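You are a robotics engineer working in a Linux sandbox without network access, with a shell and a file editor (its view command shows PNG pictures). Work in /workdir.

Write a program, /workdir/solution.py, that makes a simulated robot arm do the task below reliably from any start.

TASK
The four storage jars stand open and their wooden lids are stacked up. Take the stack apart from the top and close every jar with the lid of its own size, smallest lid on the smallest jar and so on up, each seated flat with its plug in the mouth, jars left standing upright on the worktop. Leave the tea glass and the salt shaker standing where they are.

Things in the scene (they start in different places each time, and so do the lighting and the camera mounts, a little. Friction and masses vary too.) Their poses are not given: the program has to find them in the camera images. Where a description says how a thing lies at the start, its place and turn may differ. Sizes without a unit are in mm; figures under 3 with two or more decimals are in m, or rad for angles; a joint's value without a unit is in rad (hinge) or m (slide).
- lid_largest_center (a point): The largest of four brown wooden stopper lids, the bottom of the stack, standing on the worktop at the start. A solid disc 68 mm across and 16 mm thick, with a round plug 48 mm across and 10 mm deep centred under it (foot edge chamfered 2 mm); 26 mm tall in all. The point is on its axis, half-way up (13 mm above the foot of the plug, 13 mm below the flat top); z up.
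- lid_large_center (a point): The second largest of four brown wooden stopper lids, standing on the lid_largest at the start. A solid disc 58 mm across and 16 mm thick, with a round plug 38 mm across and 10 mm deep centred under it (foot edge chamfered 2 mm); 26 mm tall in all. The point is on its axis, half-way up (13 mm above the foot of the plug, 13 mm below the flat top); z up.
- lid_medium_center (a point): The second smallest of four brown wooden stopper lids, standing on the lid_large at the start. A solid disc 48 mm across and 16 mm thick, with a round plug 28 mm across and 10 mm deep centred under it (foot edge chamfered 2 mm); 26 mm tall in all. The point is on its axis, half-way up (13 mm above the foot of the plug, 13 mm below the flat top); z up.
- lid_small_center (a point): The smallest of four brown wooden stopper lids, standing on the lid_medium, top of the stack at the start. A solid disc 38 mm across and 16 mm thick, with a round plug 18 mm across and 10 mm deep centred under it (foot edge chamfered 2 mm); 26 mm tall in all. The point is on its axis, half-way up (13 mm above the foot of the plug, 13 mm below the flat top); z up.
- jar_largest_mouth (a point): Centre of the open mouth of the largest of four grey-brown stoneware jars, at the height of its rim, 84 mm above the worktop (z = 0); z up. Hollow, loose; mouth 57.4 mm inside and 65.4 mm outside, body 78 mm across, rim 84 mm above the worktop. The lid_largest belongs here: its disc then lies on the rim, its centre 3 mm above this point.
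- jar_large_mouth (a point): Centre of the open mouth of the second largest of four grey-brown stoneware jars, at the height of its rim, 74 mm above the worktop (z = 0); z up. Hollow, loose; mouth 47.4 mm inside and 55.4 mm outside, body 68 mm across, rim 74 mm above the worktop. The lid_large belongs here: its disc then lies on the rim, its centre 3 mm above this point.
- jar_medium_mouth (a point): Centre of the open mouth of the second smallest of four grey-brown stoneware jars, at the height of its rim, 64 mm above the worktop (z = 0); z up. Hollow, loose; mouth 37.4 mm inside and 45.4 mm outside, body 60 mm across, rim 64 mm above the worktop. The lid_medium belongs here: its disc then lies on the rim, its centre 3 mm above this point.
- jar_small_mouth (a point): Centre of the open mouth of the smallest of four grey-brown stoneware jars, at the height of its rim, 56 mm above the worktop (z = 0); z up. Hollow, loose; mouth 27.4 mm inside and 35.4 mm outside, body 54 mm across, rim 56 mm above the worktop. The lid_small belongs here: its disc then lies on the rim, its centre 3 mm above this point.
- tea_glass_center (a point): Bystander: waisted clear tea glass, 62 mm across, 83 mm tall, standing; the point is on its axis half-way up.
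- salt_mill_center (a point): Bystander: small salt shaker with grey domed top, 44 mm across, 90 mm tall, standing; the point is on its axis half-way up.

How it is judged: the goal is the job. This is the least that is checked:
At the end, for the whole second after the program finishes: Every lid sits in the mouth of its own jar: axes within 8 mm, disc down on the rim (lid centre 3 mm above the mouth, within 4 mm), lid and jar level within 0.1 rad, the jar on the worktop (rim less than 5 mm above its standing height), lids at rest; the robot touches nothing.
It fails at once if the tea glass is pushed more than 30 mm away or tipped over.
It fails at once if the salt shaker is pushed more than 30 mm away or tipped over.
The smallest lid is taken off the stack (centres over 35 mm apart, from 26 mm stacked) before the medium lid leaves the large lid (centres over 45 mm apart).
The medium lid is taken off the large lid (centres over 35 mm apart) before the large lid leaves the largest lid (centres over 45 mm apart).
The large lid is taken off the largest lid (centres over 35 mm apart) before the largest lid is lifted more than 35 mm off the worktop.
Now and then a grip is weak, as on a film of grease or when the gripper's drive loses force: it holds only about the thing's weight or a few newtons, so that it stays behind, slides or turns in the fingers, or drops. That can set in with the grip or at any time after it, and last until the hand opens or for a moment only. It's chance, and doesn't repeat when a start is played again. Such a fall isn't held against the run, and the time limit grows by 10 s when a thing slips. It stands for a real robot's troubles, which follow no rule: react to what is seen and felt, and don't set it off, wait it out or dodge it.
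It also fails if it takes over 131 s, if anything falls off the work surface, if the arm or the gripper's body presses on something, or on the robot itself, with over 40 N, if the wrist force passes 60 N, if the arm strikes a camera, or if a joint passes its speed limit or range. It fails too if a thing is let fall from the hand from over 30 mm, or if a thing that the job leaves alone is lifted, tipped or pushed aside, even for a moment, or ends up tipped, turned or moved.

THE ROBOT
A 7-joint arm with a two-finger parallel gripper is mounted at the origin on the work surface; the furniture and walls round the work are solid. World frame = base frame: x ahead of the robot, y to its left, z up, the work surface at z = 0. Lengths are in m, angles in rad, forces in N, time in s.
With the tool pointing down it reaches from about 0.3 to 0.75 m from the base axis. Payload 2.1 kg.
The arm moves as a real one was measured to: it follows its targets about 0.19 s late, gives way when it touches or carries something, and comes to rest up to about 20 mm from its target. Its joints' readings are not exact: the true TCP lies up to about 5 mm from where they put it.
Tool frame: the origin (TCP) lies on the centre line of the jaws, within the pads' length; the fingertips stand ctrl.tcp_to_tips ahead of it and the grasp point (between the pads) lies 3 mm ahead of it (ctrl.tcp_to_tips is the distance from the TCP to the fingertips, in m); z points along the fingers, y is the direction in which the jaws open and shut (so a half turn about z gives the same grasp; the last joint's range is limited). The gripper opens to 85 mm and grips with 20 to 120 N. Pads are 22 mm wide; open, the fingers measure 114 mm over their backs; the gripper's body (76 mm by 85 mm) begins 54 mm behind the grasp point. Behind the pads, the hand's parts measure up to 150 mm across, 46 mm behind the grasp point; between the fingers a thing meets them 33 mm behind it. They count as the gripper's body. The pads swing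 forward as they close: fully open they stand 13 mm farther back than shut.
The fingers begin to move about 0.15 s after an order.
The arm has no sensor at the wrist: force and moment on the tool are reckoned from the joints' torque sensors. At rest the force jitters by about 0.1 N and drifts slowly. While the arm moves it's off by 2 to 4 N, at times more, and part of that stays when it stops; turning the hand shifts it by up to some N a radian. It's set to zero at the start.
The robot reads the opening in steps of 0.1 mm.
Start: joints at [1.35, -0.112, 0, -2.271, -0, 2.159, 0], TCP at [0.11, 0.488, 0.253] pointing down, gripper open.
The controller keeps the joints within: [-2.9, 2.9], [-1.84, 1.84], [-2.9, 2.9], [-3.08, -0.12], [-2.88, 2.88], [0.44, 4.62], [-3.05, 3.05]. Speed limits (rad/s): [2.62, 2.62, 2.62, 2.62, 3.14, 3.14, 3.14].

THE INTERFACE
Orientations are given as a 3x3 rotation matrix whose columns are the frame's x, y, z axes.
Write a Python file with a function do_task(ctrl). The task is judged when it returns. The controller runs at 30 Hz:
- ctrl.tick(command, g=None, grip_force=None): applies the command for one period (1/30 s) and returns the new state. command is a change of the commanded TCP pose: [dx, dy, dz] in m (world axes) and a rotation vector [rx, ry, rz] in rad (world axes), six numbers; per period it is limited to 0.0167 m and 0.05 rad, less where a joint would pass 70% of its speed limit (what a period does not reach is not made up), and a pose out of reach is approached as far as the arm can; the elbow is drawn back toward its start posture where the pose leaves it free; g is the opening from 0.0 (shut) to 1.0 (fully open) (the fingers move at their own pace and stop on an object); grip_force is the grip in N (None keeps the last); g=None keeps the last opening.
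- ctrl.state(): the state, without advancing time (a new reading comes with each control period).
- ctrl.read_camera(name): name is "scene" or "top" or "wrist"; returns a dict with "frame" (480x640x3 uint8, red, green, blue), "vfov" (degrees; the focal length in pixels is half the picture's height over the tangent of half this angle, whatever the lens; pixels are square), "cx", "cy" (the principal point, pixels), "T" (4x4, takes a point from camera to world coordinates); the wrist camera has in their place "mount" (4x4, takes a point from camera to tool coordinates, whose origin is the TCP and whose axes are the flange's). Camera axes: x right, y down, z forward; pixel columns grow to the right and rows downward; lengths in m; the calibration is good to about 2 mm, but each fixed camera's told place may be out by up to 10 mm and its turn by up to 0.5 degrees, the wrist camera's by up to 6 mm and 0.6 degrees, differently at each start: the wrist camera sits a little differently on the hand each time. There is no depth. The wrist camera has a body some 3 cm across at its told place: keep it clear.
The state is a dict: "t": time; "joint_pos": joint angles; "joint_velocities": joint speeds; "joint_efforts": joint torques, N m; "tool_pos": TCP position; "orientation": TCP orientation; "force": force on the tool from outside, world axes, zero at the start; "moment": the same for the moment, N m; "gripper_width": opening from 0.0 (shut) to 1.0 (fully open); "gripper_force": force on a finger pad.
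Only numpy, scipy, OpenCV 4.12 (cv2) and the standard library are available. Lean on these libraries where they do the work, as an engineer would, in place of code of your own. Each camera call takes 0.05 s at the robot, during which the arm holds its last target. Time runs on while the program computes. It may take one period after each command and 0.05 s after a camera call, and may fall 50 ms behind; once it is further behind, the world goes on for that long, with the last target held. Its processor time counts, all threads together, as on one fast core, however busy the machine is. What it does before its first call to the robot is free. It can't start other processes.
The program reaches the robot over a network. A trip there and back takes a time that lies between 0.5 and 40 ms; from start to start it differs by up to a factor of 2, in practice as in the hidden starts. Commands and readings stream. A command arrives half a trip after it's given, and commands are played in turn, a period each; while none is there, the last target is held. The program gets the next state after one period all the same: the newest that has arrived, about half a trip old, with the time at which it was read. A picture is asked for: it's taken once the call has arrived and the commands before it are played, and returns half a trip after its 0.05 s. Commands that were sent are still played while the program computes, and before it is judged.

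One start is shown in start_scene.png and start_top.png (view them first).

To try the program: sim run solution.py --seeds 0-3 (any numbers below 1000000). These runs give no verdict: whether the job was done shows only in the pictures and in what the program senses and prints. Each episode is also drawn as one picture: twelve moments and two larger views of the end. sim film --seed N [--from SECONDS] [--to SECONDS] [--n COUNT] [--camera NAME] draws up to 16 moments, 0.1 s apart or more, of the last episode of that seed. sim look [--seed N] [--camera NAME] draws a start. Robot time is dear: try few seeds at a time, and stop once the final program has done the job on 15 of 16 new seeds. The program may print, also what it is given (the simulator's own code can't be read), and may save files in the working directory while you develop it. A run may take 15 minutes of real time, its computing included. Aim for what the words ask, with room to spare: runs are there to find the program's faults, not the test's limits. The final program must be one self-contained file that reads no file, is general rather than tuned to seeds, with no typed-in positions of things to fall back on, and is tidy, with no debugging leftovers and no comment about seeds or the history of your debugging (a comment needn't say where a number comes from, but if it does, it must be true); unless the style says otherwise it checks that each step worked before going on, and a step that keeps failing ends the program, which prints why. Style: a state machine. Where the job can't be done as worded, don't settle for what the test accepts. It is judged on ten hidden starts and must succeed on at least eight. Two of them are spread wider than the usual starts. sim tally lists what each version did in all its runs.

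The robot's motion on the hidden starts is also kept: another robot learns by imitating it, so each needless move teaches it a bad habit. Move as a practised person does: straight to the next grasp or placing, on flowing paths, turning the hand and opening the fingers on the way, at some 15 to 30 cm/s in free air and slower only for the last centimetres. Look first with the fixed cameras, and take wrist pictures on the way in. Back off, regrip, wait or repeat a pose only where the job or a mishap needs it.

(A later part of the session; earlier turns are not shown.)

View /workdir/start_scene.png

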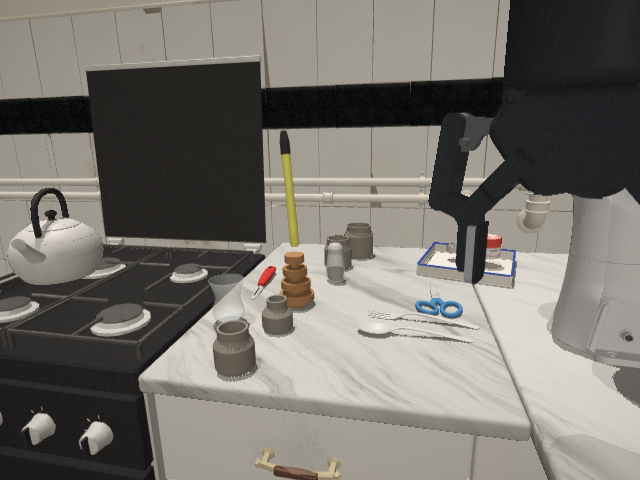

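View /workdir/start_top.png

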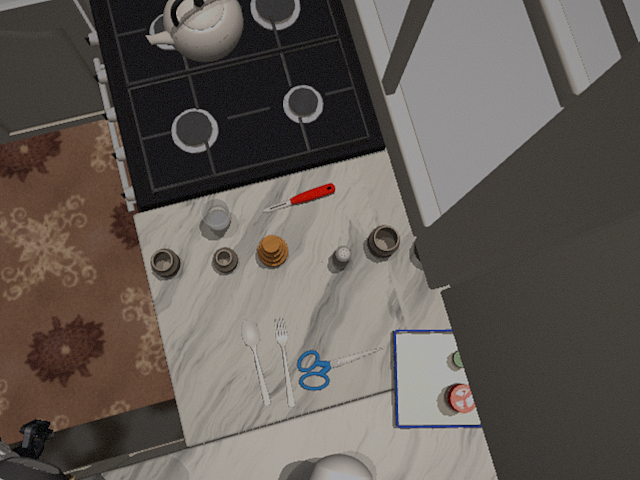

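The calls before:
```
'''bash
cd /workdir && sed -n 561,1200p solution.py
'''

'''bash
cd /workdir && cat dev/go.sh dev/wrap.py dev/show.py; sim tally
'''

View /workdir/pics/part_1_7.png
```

```text
                fit = find_shape(view, border, JAR_SHAPE[i], **options)
                if sound(fit) and (self.seen[i] or fit.share > 0.5):
                    if not self.take(view, i, fit) and fit.arc > 0.45:
                        self.loosen(i, distance(fit.place, self.place(i)))
                        self.take(view, i, fit)
                    return
                if self.seen[i] >= 2:
                    return
        fits = [find_shape(view, border, shape, **options) for shape in JAR_SHAPE]
        second, i = np.argsort([f.support * sound(f) for f in fits])[-2:]
        fit = fits[i]
        if not sound(fit) or fit.arc < 0.45 or fit.share < 0.5 or i in self.closed or self.seen[i] >= 2:
            return
        if sound(fits[second]) and fits[second].support > 0.7 * fit.support:
            return
        if self.known[i]:
            self.hints.append((self.place(i)[:2], i))
        for other in range(4):
            if self.known[other] and distance(self.place(other), fit.place) < 0.04:
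                self.forget(other)
        self.put(i, fit.place, 0.02)
        self.take(view, i, fit)

    def see_stack(self, view, wood):
        base = self.LID + 3
        if not self.seen[base] and len(self.stacked) == 4:
            fits = [find_shape(view, border, STACK_SHAPE, self.x[self.TABLE], sharp=3.0) for border in wood]
            fits = [f for f in fits if f.arc >= 0.37 and f.share > 0.4 and on_worktop(f.place[:2])]
            if not fits:
                return
            self.put_stack(max(fits, key=lambda f: f.support).place, 0.01)
        if not wood or not view.covers(self.place(base)):
            return
        border = np.vstack(wood)
        shape = np.vstack([LID_SHAPE[i] + (0, self.rest[i]) for i in self.stacked])
        owner = np.concatenate([[i] * len(LID_SHAPE[i]) for i in self.stacked])
        whole = Fit(view, border, shape, self.place(base), reach=15.0, sharp=4.0, rounds=4)
        for i in sorted({3, self.stacked[0] if self.fallen is None else 3}, reverse=True):
            own = border[(owner[whole.circle] == i) & (np.abs(whole.miss) < 12)]
            if len(own) >= 10:
                fit = Fit(view, own, LID_SHAPE[i], whole.place + (0, 0, self.rest[i]), height_slack=0.005)
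                if fit.arc >= 0.25 and fit.share > 0.45:
                    self.take(view, self.LID + i, fit)

    def lose(self, lid, near):
        for group in (self.stacked, self.closed):
            if lid in group:
                group.remove(lid)
        self.fallen, self.axis, self.trail = lid, UP, [near[:2]]
        self.forget(self.LID + lid)

    def take_off(self, lid):
        """The lid no longer lies where it was; those under it may have been dragged a little."""
        if lid in self.stacked:
            self.stacked.remove(lid)
        for other in self.stacked:
            self.loosen(self.LID + other, 0.001)
        self.fallen, self.axis, self.trail = None, UP, []

    def forget(self, mark):
        for other in range(self.LID, self.LID + 4) if mark - self.LID in self.stacked else [mark]:
            self.known[other], self.seen[other] = False, 0

    def lids_in_place(self):
        """(lid, foot) for those on the stack and on their jars."""
        return ([(i, self.place(self.LID + i)) for i in self.stacked]
                + [(i, self.place(i) + (JAR_H[i] - PLUG_H) * UP) for i in self.closed])

    def see_fallen(self, view, wood):
        lid, table, found = self.fallen, self.x[self.TABLE], []
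        tops = [(self.place(i), NECK_R[i], JAR_H[i] + (LID_H - PLUG_H if i in self.closed else -0.008))
                for i in range(4) if self.known[i]]
        tops += [(self.place(self.LID + i), LID_R[i], self.rest[i] + LID_H) for i in self.stacked[:1]]
        for border in wood:
            for i, foot in self.lids_in_place():
                if len(border) >= 15:
                    border = border[Fit(view, border, LID_SHAPE[i], foot, rounds=1).miss > 7]
            if len(border) < 15:
                continue
            middle = border[:, :2].mean(0)
            under = [(xy, r, table + z) for xy, r, z in tops if distance(view.at_height(middle, z + DISC_Z), xy) < r + LID_R[lid]]
            score, centre, axis, floor = find_fallen_lid(view, border, lid, [table] + [z for _, _, z in under])
            borne = floor == table or any(z == floor and distance(centre, xy) < r for xy, r, z in under)
            if score > 0.4 and borne and on_worktop(centre[:2], 0.0):
                found.append((score, centre - DISC_Z * axis, axis))
        if found:
            _, foot, self.axis = max(found, key=lambda f: f[0])
            self.put(self.LID + lid, foot, 0.002)
            self.rest[lid], self.seen[self.LID + lid] = foot[2] - table, 1

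    def spot_fallen(self, shot):
        """Add to the trail any wood in a fixed camera's picture that the other lids don't explain."""
        view = View(shot, shot["T"][:3, :3], shot["T"][:3, 3], wood_tint=0.38)
        others = [view.project(foot + DISC_Z * UP) for _, foot in self.lids_in_place()]
        for border in self.patches(view, view.wood, 40):
            middle = border[:, :2].mean(0)
            xy = view.at_height(middle, 0.015)
            if on_worktop(xy) and all(distance(middle, uv) > 20 for uv in others):
                self.trail.insert(0, xy)

    def see_shaker(self, view):
        found = find_shaker_holes(view)
        self.shaker = self.shaker if found is None else found

    def see_glass(self, view):
        centre = view.at_height((320, 190), GLASS[1])
        found = find_glass(view, np.array([centre - 0.16, centre + 0.16]), 0.34, self.shaker)
        self.glass = self.glass if found is None else found

    def obstacles(self, but):
        """Rows of (x, y, radius, height) for all that stands on the worktop, but for one landmark or none."""
        rows = [(*self.place(i)[:2], JAR_R[i], JAR_H[i] + (i in self.closed) * (LID_H - PLUG_H))
                for i in range(4) if self.known[i] and i != but]
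        if self.stacked and self.known[self.LID + 3] and but not in [self.LID + i for i in self.stacked]:
            rows += [(*self.place(self.LID + i)[:2], LID_R[i], self.rest[i] + LID_H) for i in self.stacked]
        rows += [(*xy, *size) for xy, size in ((self.glass, GLASS), (self.shaker, SHAKER)) if xy is not None]
        if but is None or but >= self.LID or self.known[but]:
            rows += [(*xy, JAR_R[i], JAR_H[i]) for xy, i in self.hints]
        return np.array(rows + [(*xy, 0.007, 0.02) for xy in self.low]).reshape(-1, 4)


# ================================================================== room for the hand
def kinematics(q):
    """For rows of joint angles: TCP, tool frame, damped inverse Jacobian, Jacobian and the wrist's centre."""
    frame, origin, axes, origins = np.eye(3), np.zeros(3), [], []
    for (a, d, quarter), angle in zip(LINKS, q.T):
        frame = frame @ turned((quarter * np.pi / 2, 0, 0))
        origin = origin + a * frame[..., 0] + d * frame[..., 2]
        frame = frame @ turned(np.outer(angle, UP))
        axes.append(frame[..., 2])
        origins.append(np.broadcast_to(origin, (len(q), 3)))
    tcp, axes, origins = origin + TOOL_LENGTH * frame[..., 2], np.stack(axes, 1), np.stack(origins, 1)
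    columns = np.concatenate([np.cross(axes, tcp[:, None] - origins), axes], 2)
    J = columns.transpose(0, 2, 1)
    return tcp, frame, columns @ np.linalg.inv(J @ columns + 1e-4 * np.eye(6)), J, origins[:, 5]


def strain(arm, goals):
    """Walk the joints to each goal; the cost of not getting there or of ending near a limit, and the wrist's centre."""
    q = np.tile(arm.state["joint_pos"], (len(goals), 1))
    for u in np.minimum(np.arange(1, 11) / 8, 1):
        pose = arm.pose[:5] + u * (goals - arm.pose[:5])
        tcp, frame, inverse, J, wrist = kinematics(q)
        turn = Rotation.from_matrix(hand_frame(pose[:, 3], pose[:, 4]) @ frame.transpose(0, 2, 1)).as_rotvec()
        error = np.hstack([pose[:, :3] - tcp, turn])[..., None]
        settle = (0.15 * (POSTURE - q) * (0, 1, 1, 1, 1, 1, 0))[..., None]
        q = np.clip(q + np.clip(settle + inverse @ (error - J @ settle), -0.7, 0.7)[..., 0], JOINT_LOW, JOINT_HIGH)
    cramped = np.maximum(0.25 - np.minimum(q - JOINT_LOW, JOINT_HIGH - q), 0).sum(1) + np.maximum(q[:, 3] + 0.9, 0)
    return 40 * cramped + 2000 * np.maximum(np.linalg.norm(error[:, :3, 0], axis=1) - 0.003, 0), wrist


class Room:
    """Clearance of hand and wrist, modelled as balls, from the things and the kitchen."""

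    WANTED = 0.018

    def __init__(self, opening, camera, things):
        half, tips = opening / 2, tips_ahead(opening)
        side = [(0.006, half + 0.008, tips - 0.005, 0.006), (0.005, half + 0.009, tips - 0.018, 0.007),
                (0.006, half + 0.010, tips - 0.032, 0.008), (0.006, half + 0.023, tips - 0.050, 0.010),
                (0.005, 0.058, -0.070, 0.012), (0.021, 0.025, -0.069, 0.018), (0.017, 0.020, -0.105, 0.022)]
        balls = [(a * x, b * y, z, r) for x, y, z, r in side for a in (-1, 1) for b in (-1, 1)]
        balls += [(*camera, 0.022), (0, 0, -0.14, 0.042), (0, 0, -0.19, 0.047), (0.045, 0.045, -0.175, 0.027),
                  (0, 0, -0.25, 0.060), (0, 0, -0.31, 0.060)]
        self.centres, self.radii = np.array(balls)[:, :3], np.array(balls)[:, 3]
        self.things = things

    def gaps(self, p, with_things):
        """Distance from points to the wall, its pipes, the broom and, if asked, the things on the worktop."""
        z, out = p[..., 2], from_wall(p[..., :2])
        pipes = np.hypot(np.maximum(out - PIPES_OUT, 0), np.maximum(np.maximum(PIPES_Z[0] - z, z - PIPES_Z[1]), 0))
        pole = BROOM[0] + np.clip(z / BROOM[1, 2], 0, 1)[..., None] * (BROOM[1] - BROOM[0])
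        gap = np.minimum(np.minimum(out, pipes + np.minimum(out - PIPES_OUT, 0)), np.linalg.norm(p - pole, axis=-1) - 0.013)
        if with_things:
            low, high = p.reshape(-1, 3).min(0)[:2] - 0.12, p.reshape(-1, 3).max(0)[:2] + 0.12
            for x, y, radius, height in self.things[((self.things[:, :2] > low) & (self.things[:, :2] < high)).all(1)]:
                aside, above = np.hypot(p[..., 0] - x, p[..., 1] - y) - radius, z - height
                gap = np.minimum(gap, np.where(above > 0, np.hypot(np.maximum(aside, 0), above), aside))
        return gap

    def clearance(self, poses, with_things=False):
        p = poses[:, None, :3] + self.centres @ hand_frame(poses[:, 3], poses[:, 4]).transpose(0, 2, 1)
        return (self.gaps(p, with_things) - self.radii).min(1)

    def cost(self, goals, arm=None):
        """How cramped each pose is at the stop, above it and, given the arm, on its way there; and the clearance."""
        def shortfall(gap, wanted):
            return (np.maximum(wanted - gap, 0) / 0.007) ** 2

        above = goals.copy()
        above[:, 2] = np.maximum(goals[:, 2], CLEAR_Z + 0.03)
        gap = np.minimum(self.clearance(goals, True), self.clearance(above))
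        cost = shortfall(gap, self.WANTED)
        if arm is not None:
            joints, wrist = strain(arm, goals)
            cost += joints + shortfall(self.gaps(wrist, True) - 0.075, 0.0)
            start = np.array([*arm.ref[:2], above[:, 2].mean(), *arm.ref[3:]])
            for u in (0.25, 0.5, 0.75):
                cost += shortfall(self.clearance(start + u * (above - start)), 0.008)
        return cost, gap


# ================================================================== the arm
class Arm:
    """Follows a smooth reference (x, y, z, yaw, lean) and corrects for the arm's sag and friction.

    The error is the gap between the arm's pose and that of an ideal arm, second order with a delay.
    A slow trim takes out the sag; a nudge that saturates early breaks the joints' static friction.
    """

    OMEGA, DAMPING, DELAY = 9.7, 0.62, 0.075
    TRIM_RATE, TRIM_SPEED = 1.6, 0.08
    NUDGE = np.array([0.004, 0.002, 0.002, 0.006, 0.012, 0.012])    # outward, sideways, up, and the three angles
    NUDGE_AT = np.array([0.002, 0.002, 0.003, 0.012, 0.012, 0.012])

    def __init__(self, ctrl, orientation_of):
        self.ctrl, self.orientation_of = ctrl, orientation_of
        self.read(ctrl.state())
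        self.command = self.pose.copy()
        self.ref, self.velocity = self.pose[:5].copy(), np.zeros(5)
        self.recent = deque([self.ref.copy()] * 4, maxlen=4)
        self.sent = deque([(self.state["t"], self.pose.copy())], maxlen=12)
        self.ideal, self.ideal_rate = self.pose.copy(), np.zeros(6)
        self.trim, self.trimming = np.zeros(6), np.ones(6)
        self.opening = MAX_OPENING
        self.forces = deque([self.state["force"]], maxlen=15)

    def read(self, state):
        self.state, self.frame = state, self.orientation_of(state)
        yaw, pitch, roll = Rotation.from_matrix(self.frame * (1, -1, -1)).as_euler("ZYX")
        self.pose = np.array([*state["tool_pos"], yaw, -pitch, roll])
        self.width = state["gripper_width"] * MAX_OPENING

    def correction(self):
        error = self.ideal - self.pose
        calm = 1 / (1 + (np.hypot(*self.ideal_rate[:2]) / self.TRIM_SPEED) ** 2)
        limit = np.repeat([0.035, 0.25], 3)
        self.trim = np.clip(self.trim + calm * self.TRIM_RATE * PERIOD * self.trimming * error, -limit, limit)
        axes = np.eye(6)
        axes[:2, :3] = Map.tilt_axes(self.pose)
        return self.trim + (self.NUDGE * np.tanh(axes @ error / self.NUDGE_AT)) @ axes

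    def governor(self, velocity):
        """Slows the reference where a joint would have to move at over half its speed limit."""
        q = self.state["joint_pos"] + 0.25 * self.state["joint_velocities"]
        yaw = self.ref[3]
        twist = [*velocity[:3], velocity[4] * np.sin(yaw), -velocity[4] * np.cos(yaw), velocity[3]]
        return min(1.0, 0.45 / (np.abs(kinematics(q[None])[2][0] @ twist / JOINT_SPEED).max() + 1e-9))

    def step(self, wanted):
        """One period, the reference's velocity moving toward the wanted one."""
        change = wanted * self.governor(wanted) - self.velocity
        level = np.linalg.norm(change * (1, 1, 0, TURN_ARM, TURN_ARM))
        change[[0, 1, 3, 4]] *= min(1, 1.2 * ACCEL * PERIOD / (level + 1e-9))
        change[2] = np.clip(change[2], -1.5 * ACCEL * PERIOD, 1.5 * ACCEL * PERIOD)
        self.velocity += change
        self.ref += self.velocity * PERIOD
        self.recent.append(self.ref.copy())
        smooth = np.append(np.mean(self.recent, 0), 0)
        move = smooth + self.correction() - self.command
        move /= max(1, np.linalg.norm(move[:3]) / 0.016, np.linalg.norm(move[3:]) / 0.048)
        old, self.command = self.command, self.command + move
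        turn = Rotation.from_matrix(hand_frame(*self.command[3:]) @ hand_frame(*old[3:]).T).as_rotvec()
        self.read(self.ctrl.tick([*move[:3], *turn], self.opening / MAX_OPENING, GRIP_FORCE))
        self.forces.append(self.state["force"])
        self.follow(smooth)
        if np.linalg.norm(self.push() - self.forces[0]) > 30:
< truncated lines 268-345 >
...lid], why)
        self.failures[why] += 1
        self.note(why)
        if self.failures[why] >= TRIES:
            raise GiveUp("%s (%d times)" % (why, TRIES))
        return self.failures[why]

    def name(self, mark):
        return "the %s %s" % (NAMES[self.lid], "jar" if mark < Map.LID else "lid")

    # -------------------------------------------------------------- looking
    def look(self):
        """A wrist picture; returns its view and its wooden borders, those of a held lid left out."""
        before = self.ctrl.state()
        shot = self.ctrl.read_camera("wrist")
        view = self.map.wrist_view(shot, before, self.ctrl.state())
        wood = view.borders(view.wood, 900, 5)
        if self.held is not None:
            wood = self.see_held(view, wood)
        self.map.see(view, wood)
        if abs(self.arm.pose[4]) < 0.55:
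            self.chores = deque([lambda: self.map.see_shaker(view), lambda: self.map.see_glass(view)])
        return view, wood

    def see_held(self, view, wood):
        """Measure where the lid sits in the fingers."""
        frame = view.hand @ hand_frame(0, self.level).T
        expected = view.tcp + view.hand @ self.gripped
        face = view.project(expected + (LID_POINTS[self.lid] * (0.5, 0.5, 0) + DISC_Z * UP) @ frame.T)
        self.gone = sample(view.wood, face).mean() < 0.3
        if not wood:
            return wood
        border = np.vstack(wood)
        fit = Fit(view, border, LID_SHAPE[self.lid], expected, height_slack=0.0008, reach=16.0, sharp=2.0, rounds=8, frame=frame)
        if fit.arc >= 0.25 and fit.support > 15 and np.linalg.norm(fit.place - expected) < 0.014:
            self.held = (fit.place - view.tcp) @ view.hand
        rest = border[np.abs(fit.miss) > 8]
        return [rest] if len(rest) >= 12 else []

    def lost_grip(self):
        return self.gone or abs(self.arm.width - 2 * LID_R[self.lid]) > 0.005

    # -------------------------------------------------------------- where to go
    def opening_for(self, spare):
        return min(2 * LID_R[self.lid] + spare, MAX_OPENING)

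    def pick_poses(self, foot, axis, yaws, leans):
        """Poses with the fingertips on the disc's rim, the pads' corners clear of the worktop."""
        frames = hand_frame(yaws, leans)
        square = -frames[:, :, 2] @ axis > 0.85
        tips = foot + np.outer(DISC_Z - GRIP_DEPTH * square, axis)
        tips[:, 2] = np.maximum(tips[:, 2], self.map.x[Map.TABLE] + 0.003 + 0.011 * np.abs(np.sin(leans)))
        return np.column_stack([tips - frames[:, :, 2] * tips_ahead(2 * LID_R[self.lid]), yaws, leans])

    def put_poses(self, foot, yaws, lean):
        """Poses that bring the held lid's foot to a point."""
        return np.column_stack([foot - hand_frame(yaws, lean) @ self.held, yaws, np.full(len(yaws), lean)])

    def seat_foot(self, jar_foot):
        return jar_foot + (JAR_H[self.lid] - PLUG_H) * UP

    def held_points(self, frame):
        """The held lid's rims relative to the TCP, for a hand turned as `frame`."""
        return (self.held + (LID_POINTS[self.lid] + DISC_Z * UP) @ hand_frame(0, self.level)) @ frame.T

    def hang(self):
        """How far the lowest part, lid or fingertip, is below the TCP."""
        frame = hand_frame(*self.arm.ref[3:])
        tips = -frame[2, 2] * tips_ahead(self.arm.width) + 0.011 * abs(frame[2, 0])
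        return tips if self.held is None else max(tips, -self.held_points(frame)[:, 2].min())

    def whereabouts(self, mark, searched):
        """The foot of a jar or lid, or failing that the next place to look for it."""
        if self.map.known[mark]:
            return self.map.place(mark)
        if mark < Map.LID:
            likely = [xy for xy, i in sorted(self.map.hints, key=lambda h: abs(h[1] - mark))]
        else:
            likely = self.map.trail
        sweep = [WALL_POINT + depth * WALL_NORMAL + along * ALONG_WALL for depth, along in
                 ((0.13, 0.19), (0.13, 0.07), (0.15, 0.29), (0.35, 0.27), (0.35, 0.12), (0.56, 0.15), (0.56, 0.3))]
        for xy in likely + sweep:
            xy = xy + max(0.11 - from_wall(xy), 0) * WALL_NORMAL
            if all(distance(xy, done) > 0.03 for done in searched):
                return np.append(xy, self.map.rest[self.lid] if mark >= Map.LID else 0.0)
        raise GiveUp("%s is nowhere to be seen" % self.name(mark))

    def room(self, mark, spare):
        return Room(self.opening_for(spare), self.map.mount[:3, 3], self.map.obstacles(mark))

    @staticmethod
    def in_range(yaws, foot, limit=2.3):
        """Which turns of the hand keep the last joint well within its range."""
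        return (np.abs(yaws - np.arctan2(foot[1], foot[0])) < limit) & (np.abs(yaws) < limit + 0.1)

    def yaws(self, foot):
        yaws = self.stance[0] + 0.16 * np.arange(-32, 33)
        return yaws[self.in_range(yaws, foot)]

    def nearer_wall(self, mark, foot):
        """A place that's only roughly known is planned for as if it were closer to the wall."""
        doubt = min(self.map.doubt(mark), 0.03) if self.map.known[mark] else 0.04
        return foot - np.append(WALL_NORMAL, 0) * np.clip(from_wall(foot[:2]) - 0.065, 0, doubt)

    def ways_to_grip(self, foot, axis):
        """Rows of (yaw, lean, level). The jaws must close on a diameter of the disc that lies flat."""
        tilt = np.arccos(np.clip(axis[2], -1, 1))
        if tilt < 0.1:
            return np.array([(yaw, lean, lean) for yaw in self.yaws(foot) for lean in LEANS])
        if tilt > 3:
            return np.array([(yaw, MAX_LEAN, MAX_LEAN - np.pi) for yaw in self.yaws(foot)])
        ways = []
        for sign in (1, -1):
            yaw = np.arctan2(-sign * axis[1], -sign * axis[0])
            leans = [sign * MAX_LEAN] if tilt > 1 else [level + sign * tilt for level in (-0.3, -0.15) + LEANS]
            ways += [(yaw, lean, lean - sign * tilt) for lean in leans if abs(lean) <= MAX_LEAN and self.in_range(yaw, foot, 2.5)]
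        return np.array(ways)

    def choose(self, cost, yaws, leans):
        """Take the best stance, turning the hand no more than needed and ever less ready to change the plan."""
        change = 0.5 * np.abs(yaws - self.stance[0]) + 0.8 * np.abs(leans - self.stance[1])
        k = (cost + change + self.resolve * (change > 0.07)).argmin()
        self.resolve = 2 * self.resolve + 1 if change[k] > 0.07 else self.resolve + 0.3
        self.stance = np.array([yaws[k], leans[k]])
        return k

    def plan_pick(self, foot):
        """The stance for the grasp. The lid must come level at the jar, so the lean has to suit the jar too."""
        mark, axis = Map.LID + self.lid, self.map.axis
        foot = self.nearer_wall(mark, foot)
        yaw, lean, level = self.ways_to_grip(foot, axis).T
        cost, spare = self.room(mark, PICK_SPARE).cost(self.pick_poses(foot, axis, yaw, lean), self.arm)
        if axis[2] > 0.5:
            seat = self.seat_foot(self.nearer_wall(self.lid, self.whereabouts(self.lid, [])))
            levels, which = np.unique(level.round(3), return_inverse=True)
            yaws = self.yaws(seat)
            poses = self.pick_poses(seat, UP, np.tile(yaws, len(levels)), np.repeat(levels, len(yaws)))
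            later = self.room(self.lid, RELEASE_SPARE).cost(poses)[0].reshape(len(levels), -1)
            cost += (later[which] + 0.45 * np.abs(yaw[:, None] - yaws)).min(1) + np.maximum(2.5 * level, -5 * level)
        k = self.choose(cost, yaw, lean)
        self.level, self.spare = level[k], spare[k]

    def plan_place(self, foot):
        seat = self.seat_foot(self.nearer_wall(self.lid, foot))
        yaws = self.yaws(seat)
        cost, _ = self.room(self.lid, RELEASE_SPARE).cost(self.put_poses(seat, yaws, self.level), self.arm)
        self.choose(cost, yaws, np.full(len(yaws), self.level))

    def plan_set_down(self):
        """A free spot nearby and the stance that leaves the lid on its plug, or tipping onto it."""
        lean = max(self.level, TIP_LEAN)
        grid = np.array([(along, depth) for along in np.arange(0.12, 0.35, 0.04) for depth in np.arange(0.15, 0.62, 0.04)])
        spots = WALL_POINT + grid @ np.array([ALONG_WALL, WALL_NORMAL])
        room = self.room(None, RELEASE_SPARE)
        free = (np.linalg.norm(spots[:, None] - room.things[:, :2], axis=2) - room.things[:, 2]).min(1) - LID_R[self.lid]
        crowding = (np.maximum(0.05 - free, 0) / 0.012) ** 2 + 3 * np.linalg.norm(spots - self.arm.ref[:2], axis=1)
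        frame = hand_frame(0, lean)
        z = self.map.x[Map.TABLE] + (frame @ self.held)[2] - self.held_points(frame)[:, 2].min()
        options = []
        for k in np.argsort(crowding + 100 * (spots[:, 0] < 0.40))[:16]:
            poses = self.put_poses(np.append(spots[k], z), self.yaws(spots[k]), lean)
            cost = room.cost(poses, self.arm)[0] + 0.5 * np.abs(poses[:, 3] - self.stance[0]) + crowding[k]
            options.append((cost.min(), poses[cost.argmin()]))
        DEBUG("set down %s" % (min(options, key=lambda option: option[0]),))
        return min(options, key=lambda option: option[0])[1]

    def pick_goal(self, foot):
        return self.pick_poses(foot, self.map.axis, self.stance[:1], self.stance[1:])[0]

    def place_goal(self, foot):
        return self.put_poses(self.seat_foot(foot), self.stance[:1], self.level)[0]

    # -------------------------------------------------------------- moves
    def travel(self, mark, goal_of, plan, hover, tolerance, watch):
        """Hop to a jar or lid, looking on the way, until the hand is lined up `hover()` above its goal.

        `watch` is called each period; a state it returns ends the hop and is passed on.
        """
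        arm, world, searched, settled = self.arm, self.map, [], 0
        self.resolve = 0.0
        looks = deque([0.11, LAST_LOOK] if world.located(mark) and all(world.seen[:4]) else [0.30, 0.16, 0.07, LAST_LOOK])
        plan(self.whereabouts(mark, searched))
        deadline = arm.state["t"] + 25
        while arm.state["t"] < deadline:
            foot = self.whereabouts(mark, searched)
            goal = goal_of(foot)
            travel_z = world.x[Map.TABLE] + CLEAR_Z + self.hang() + (0 if world.known[mark] else 0.025)
            hover_z = goal[2] + hover() if world.located(mark) else max(travel_z, goal[2] + hover() + 0.02)
            arm.arc(goal, hover_z, travel_z)
            gap = arm.gap_to(goal, actual=True)
            aloft = arm.pose[2] > travel_z - 0.02 or (gap < 0.03 and world.located(mark))
            if looks and gap < looks[0] and aloft and self.to_check is None:
                while looks and gap < looks[0]:
                    looks.popleft()
                self.look()
                if gap < LAST_LOOK and mark % 4 != world.fallen and world.seen[mark] > 1:
                    self.chores.clear()
                else:
                    self.resolve += 1.5 * (gap < LAST_LOOK)
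                    self.chores.append(lambda: plan(self.whereabouts(mark, searched)))
            elif self.chores:
                self.chores.popleft()()
            interrupt = watch()
            if interrupt is not None:
                return interrupt
            if looks or self.chores:
                continue
            foot = self.whereabouts(mark, searched)
            goal = goal_of(foot)
            if arm.gap_to(goal, actual=True) > 0.02:
                looks.append(LAST_LOOK)
            elif world.located(mark):
                settled += 1
                if distance(arm.pose, goal) < tolerance * (1 + settled / 45) and arm.ref[2] < goal[2] + hover() + 0.008:
                    return None
            else:
                searched.append(foot)
                world.forget(mark)
                self.resolve = 0.0
                looks = deque([0.16, 0.07, LAST_LOOK])
                plan(self.whereabouts(mark, searched))
        raise GiveUp("the hand can't get over %s" % self.name(mark))

    def lower(self, goal):
        """Down until something carries the lid; returns how far above the goal that was."""
        arm = self.arm
        baseline, stalled = np.mean(arm.forces, 0)[2], 0
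        arm.trimming[2] = 0
        for _ in range(75):
            z = arm.pose[2]
            arm.toward(goal, goal[2] - 0.005, climb=CREEP, ease=8.0)
            stalled = stalled + 1 if z - arm.pose[2] < 0.0002 and arm.ref[2] < goal[2] - 0.003 else 0
            if self.lost_grip() or arm.push()[2] - baseline > 5 or stalled >= 2:
                break
        arm.trimming[2] = 1
        return arm.pose[2] - goal[2]

    def let_go(self):
        arm = self.arm
        here, z = arm.ref.copy(), arm.pose[2] - 0.001
        arm.opening = self.opening_for(RELEASE_SPARE)
        for _ in range(45):
            arm.toward(here, z, climb=CREEP)
            if arm.width > 2 * LID_R[self.lid] + 0.002:
                self.held = None
                return
        raise GiveUp("the fingers don't open")

    def next_lid(self):
        """The lid in work is on its jar."""
        self.map.closed.append(self.lid)
        if self.lid == 3:
            return self.withdraw
        self.lid += 1
        return self.reach

    def check_seat(self):
        """One picture of the lid just seated; returns a state only if it isn't in its jar's mouth."""
        i, self.to_check = self.to_check, None
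        view, wood = self.look()
        expected = self.map.place(i) + (JAR_H[i] - PLUG_H) * UP
        if wood:
            fit = Fit(view, np.vstack(wood), LID_SHAPE[i], expected, height_slack=0.004, reach=16.0, sharp=2.0, rounds=8)
            DEBUG("check %s arc %.2f support %.0f" % (((fit.place - expected) * 1000).round(1), fit.arc, fit.support))
            if fit.arc >= 0.4 and distance(fit.place, expected) < 0.0062 and abs(fit.place[2] - expected[2]) < 0.0035:
                self.note("%s jar closed" % NAMES[i])
                return None
        self.lid = i
        self.failed("it doesn't look seated")
        return self.recover

    # -------------------------------------------------------------- states
    def survey(self):
        top, scene, wrist = (self.ctrl.read_camera(name) for name in ("top", "scene", "wrist"))
        self.map = Map(wrist["mount"])
        self.map.calibrate(wrist)
        self.map.survey(top, scene)
        self.arm = Arm(self.ctrl, self.map.hand)
        return self.reach

    def reach(self):
        """To the lid in work, checking the last lid's seat and opening the fingers on the way."""
        arm, start_z = self.arm, self.arm.pose[2]

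        def watch():
            if self.to_check is None:
                arm.opening = self.opening_for(PICK_SPARE)
            elif arm.pose[2] > start_z + 0.018:
                return self.check_seat()
            return None

        def hover():
            return 0.020 + LID_R[self.lid] * np.hypot(*self.map.axis[:2])

        return self.travel(Map.LID + self.lid, self.pick_goal, self.plan_pick, hover, 0.003, watch) or self.grasp
```

```text
cd /workdir; cat solution.py dev/wrap.py > dev/run.py; echo "VERBOSE=False; $2" >> dev/run.py; sim run dev/run.py --seeds $1 | grep -v drawn | sed 's/(forces smoothed.*limit)//' | tee out.txt;  python3 dev/grip.py $(grep key out.txt | awk '{print $2}')


# ---- development recorder
_plain_do_task = do_task
def do_task(ctrl):
    import pickle, time, traceback
    log, pics, ev = [], [], []; drops = dict(DROPS)
    class Proxy:
        tcp_to_tips = ctrl.tcp_to_tips
        def state(s): return ctrl.state()
        def tick(s, c, g=None, f=None):
            cpu = time.process_time() - s.mark
            if where[0] == 'carry':
                s.n = getattr(s, 'n', 0) + 1
                if job.lid in drops and s.n >= drops[job.lid]: s.until = len(log) + 4; del drops[job.lid]
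            else: s.n = 0
            if len(log) < getattr(s, 'until', 0): g = min(1, (2 * LID_R[job.lid] + .002) / .085)
            st = ctrl.tick(c, g, f); a = job.arm
            log.append(dict(s=st, ref=a.ref.copy(), trim=a.trim.copy(), pose=a.pose.copy(), g=g, cpu=cpu, where=where[0])); s.mark = time.process_time(); return st
        def read_camera(s, n):
            a = ctrl.state(); c = ctrl.read_camera(n)
            pics.append(dict(c, name=n, s0=a, s1=ctrl.state(), where=where[0], lid=job.lid, held=None if job.held is None else job.held.copy(), x=None if job.map is None else job.map.x.copy())); s.mark = time.process_time(); return c
    p = Proxy(); p.mark = time.process_time(); job = Job(p); where = ['survey']
    take = Map.take
    def spy(m, view, mark, fit):
        before = m.place(mark); ok = take(m, view, mark, fit)
        ev.append((len(pics) - 1, mark, ok, fit.place - before, m.place(mark), fit.arc, fit.share)); return ok
    Map.take = spy
    try:
        state = job.survey
        while state is not None:
            where[0] = state.__name__
            if VERBOSE and job.arm: print('   %.1f %s stance %s' % (job.arm.state['t'], where[0], job.stance.round(2)))
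            state = state()
    except GiveUp as e: print('Stopping:', e)
    except Exception: print(traceback.format_exc())
    Map.take = take
    m = job.map
    print('cal', (m.x[:11] * 1000).round(1).tolist(), 'wall', [int(1000 * from_wall(m.place(k)[:2])) for k in (0, 1, 2, 3, 7)])
    key = int(pics[0]['T'][0, 3] * 1e5)
    print('key', key)
    pickle.dump((log, pics, ev), open('/workdir/data/r_%d.pkl' % key, 'wb'))
VERBOSE = True
DROPS = {}
DEBUG = lambda t: print('        ', t)
import sys,pickle,numpy as np,cv2
np.set_printoptions(precision=1,suppress=True,linewidth=200)
log,pics,ev=pickle.load(open('data/r_%s.pkl'%sys.argv[1],'rb')); t0,t1=float(sys.argv[2]),float(sys.argv[3]); step=int(sys.argv[4]) if len(sys.argv)>4 else 3
for l in [l for l in log if t0<=l['s']['t']<=t1][::step]:
    s=l['s']; print('%.2f'%s['t'],l['where'],'ref',l['ref']*1000,'err',(l['pose'][:5]-l['ref'])*1000,'F',s['force'],'w %.1f g %.0f cpu %.0f'%(s['gripper_width']*85,s['gripper_force'],l['cpu']*1000))
ims=[]
for k,c in enumerate(pics):
    if t0<=c['s1']['t']<=t1:
        print('pic',k,'%.2f'%c['s1']['t'],c['where'],None if c['held'] is None else c['held']*1000,*['| %d%s %s a%.2f s%.2f'%(e[1],'' if e[2] else 'X',e[3]*1000,e[5],e[6]) for e in ev if e[0]==k])
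        im=c['frame'][...,::-1].copy(); cv2.putText(im,'%d %.1f %s'%(k,c['s1']['t'],c['where']),(5,25),0,.9,(0,255,0),2); ims.append(cv2.resize(im,(480,360)))
while len(ims)%4: ims.append(np.zeros((360,480,3),'u1'))
if ims: cv2.imwrite('o.png',np.vstack([np.hstack(ims[i:i+4]) for i in range(0,min(len(ims),20),4)]))
version 1, dev/p0.py: 1 runs, on seeds 0; peak wrist force 0 N, highest fall 0 mm, largest shift of a thing to be left alone 2 mm
version 2, dev/p1.py: 3 runs, on seeds 0-2; peak wrist force 2 N, highest fall 0 mm, largest shift of a thing to be left alone 2 mm
version 3, dev/p2.py: 11 runs, on seeds 3-5,10-11,13,16,20,23,25-26; peak wrist force 2 N, highest fall 0 mm, largest shift of a thing to be left alone 2 mm
version 4, dev/p3.py: 2 runs, on seeds 2,5; peak wrist force 2 N, highest fall 0 mm, largest shift of a thing to be left alone 2 mm
version 5, dev/p4.py: 1 runs, on seeds 5; peak wrist force 2 N, highest fall 0 mm, largest shift of a thing to be left alone 2 mm
version 6, dev/run.py: 1 runs, on seeds 1; peak wrist force 3 N, highest fall 0 mm, largest shift of a thing to be left alone 2 mm
version 7, dev/run.py: 1 runs, on seeds 1; peak wrist force 9 N, highest fall 0 mm, largest shift of a thing to be left alone 2 mm
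version 8, dev/run.py: 5 runs, on seeds 0,2,4,11,20; peak wrist force 9 N, highest fall 0 mm, largest shift of a thing to be left alone 2 mm
version 9, dev/run.py: 2 runs, on seeds 3,7; peak wrist force 6 N, highest fall 82 mm, largest shift of a thing to be left alone 81 mm
version 10, dev/run.py: 2 runs, on seeds 3,7; peak wrist force 7 N, highest fall 95 mm, largest shift of a thing to be left alone 2 mm
version 11, dev/run.py: 2 runs, on seeds 7-8; peak wrist force 30 N, highest fall 84 mm, largest shift of a thing to be left alone 152 mm
The program as it stands hasn't run.
```

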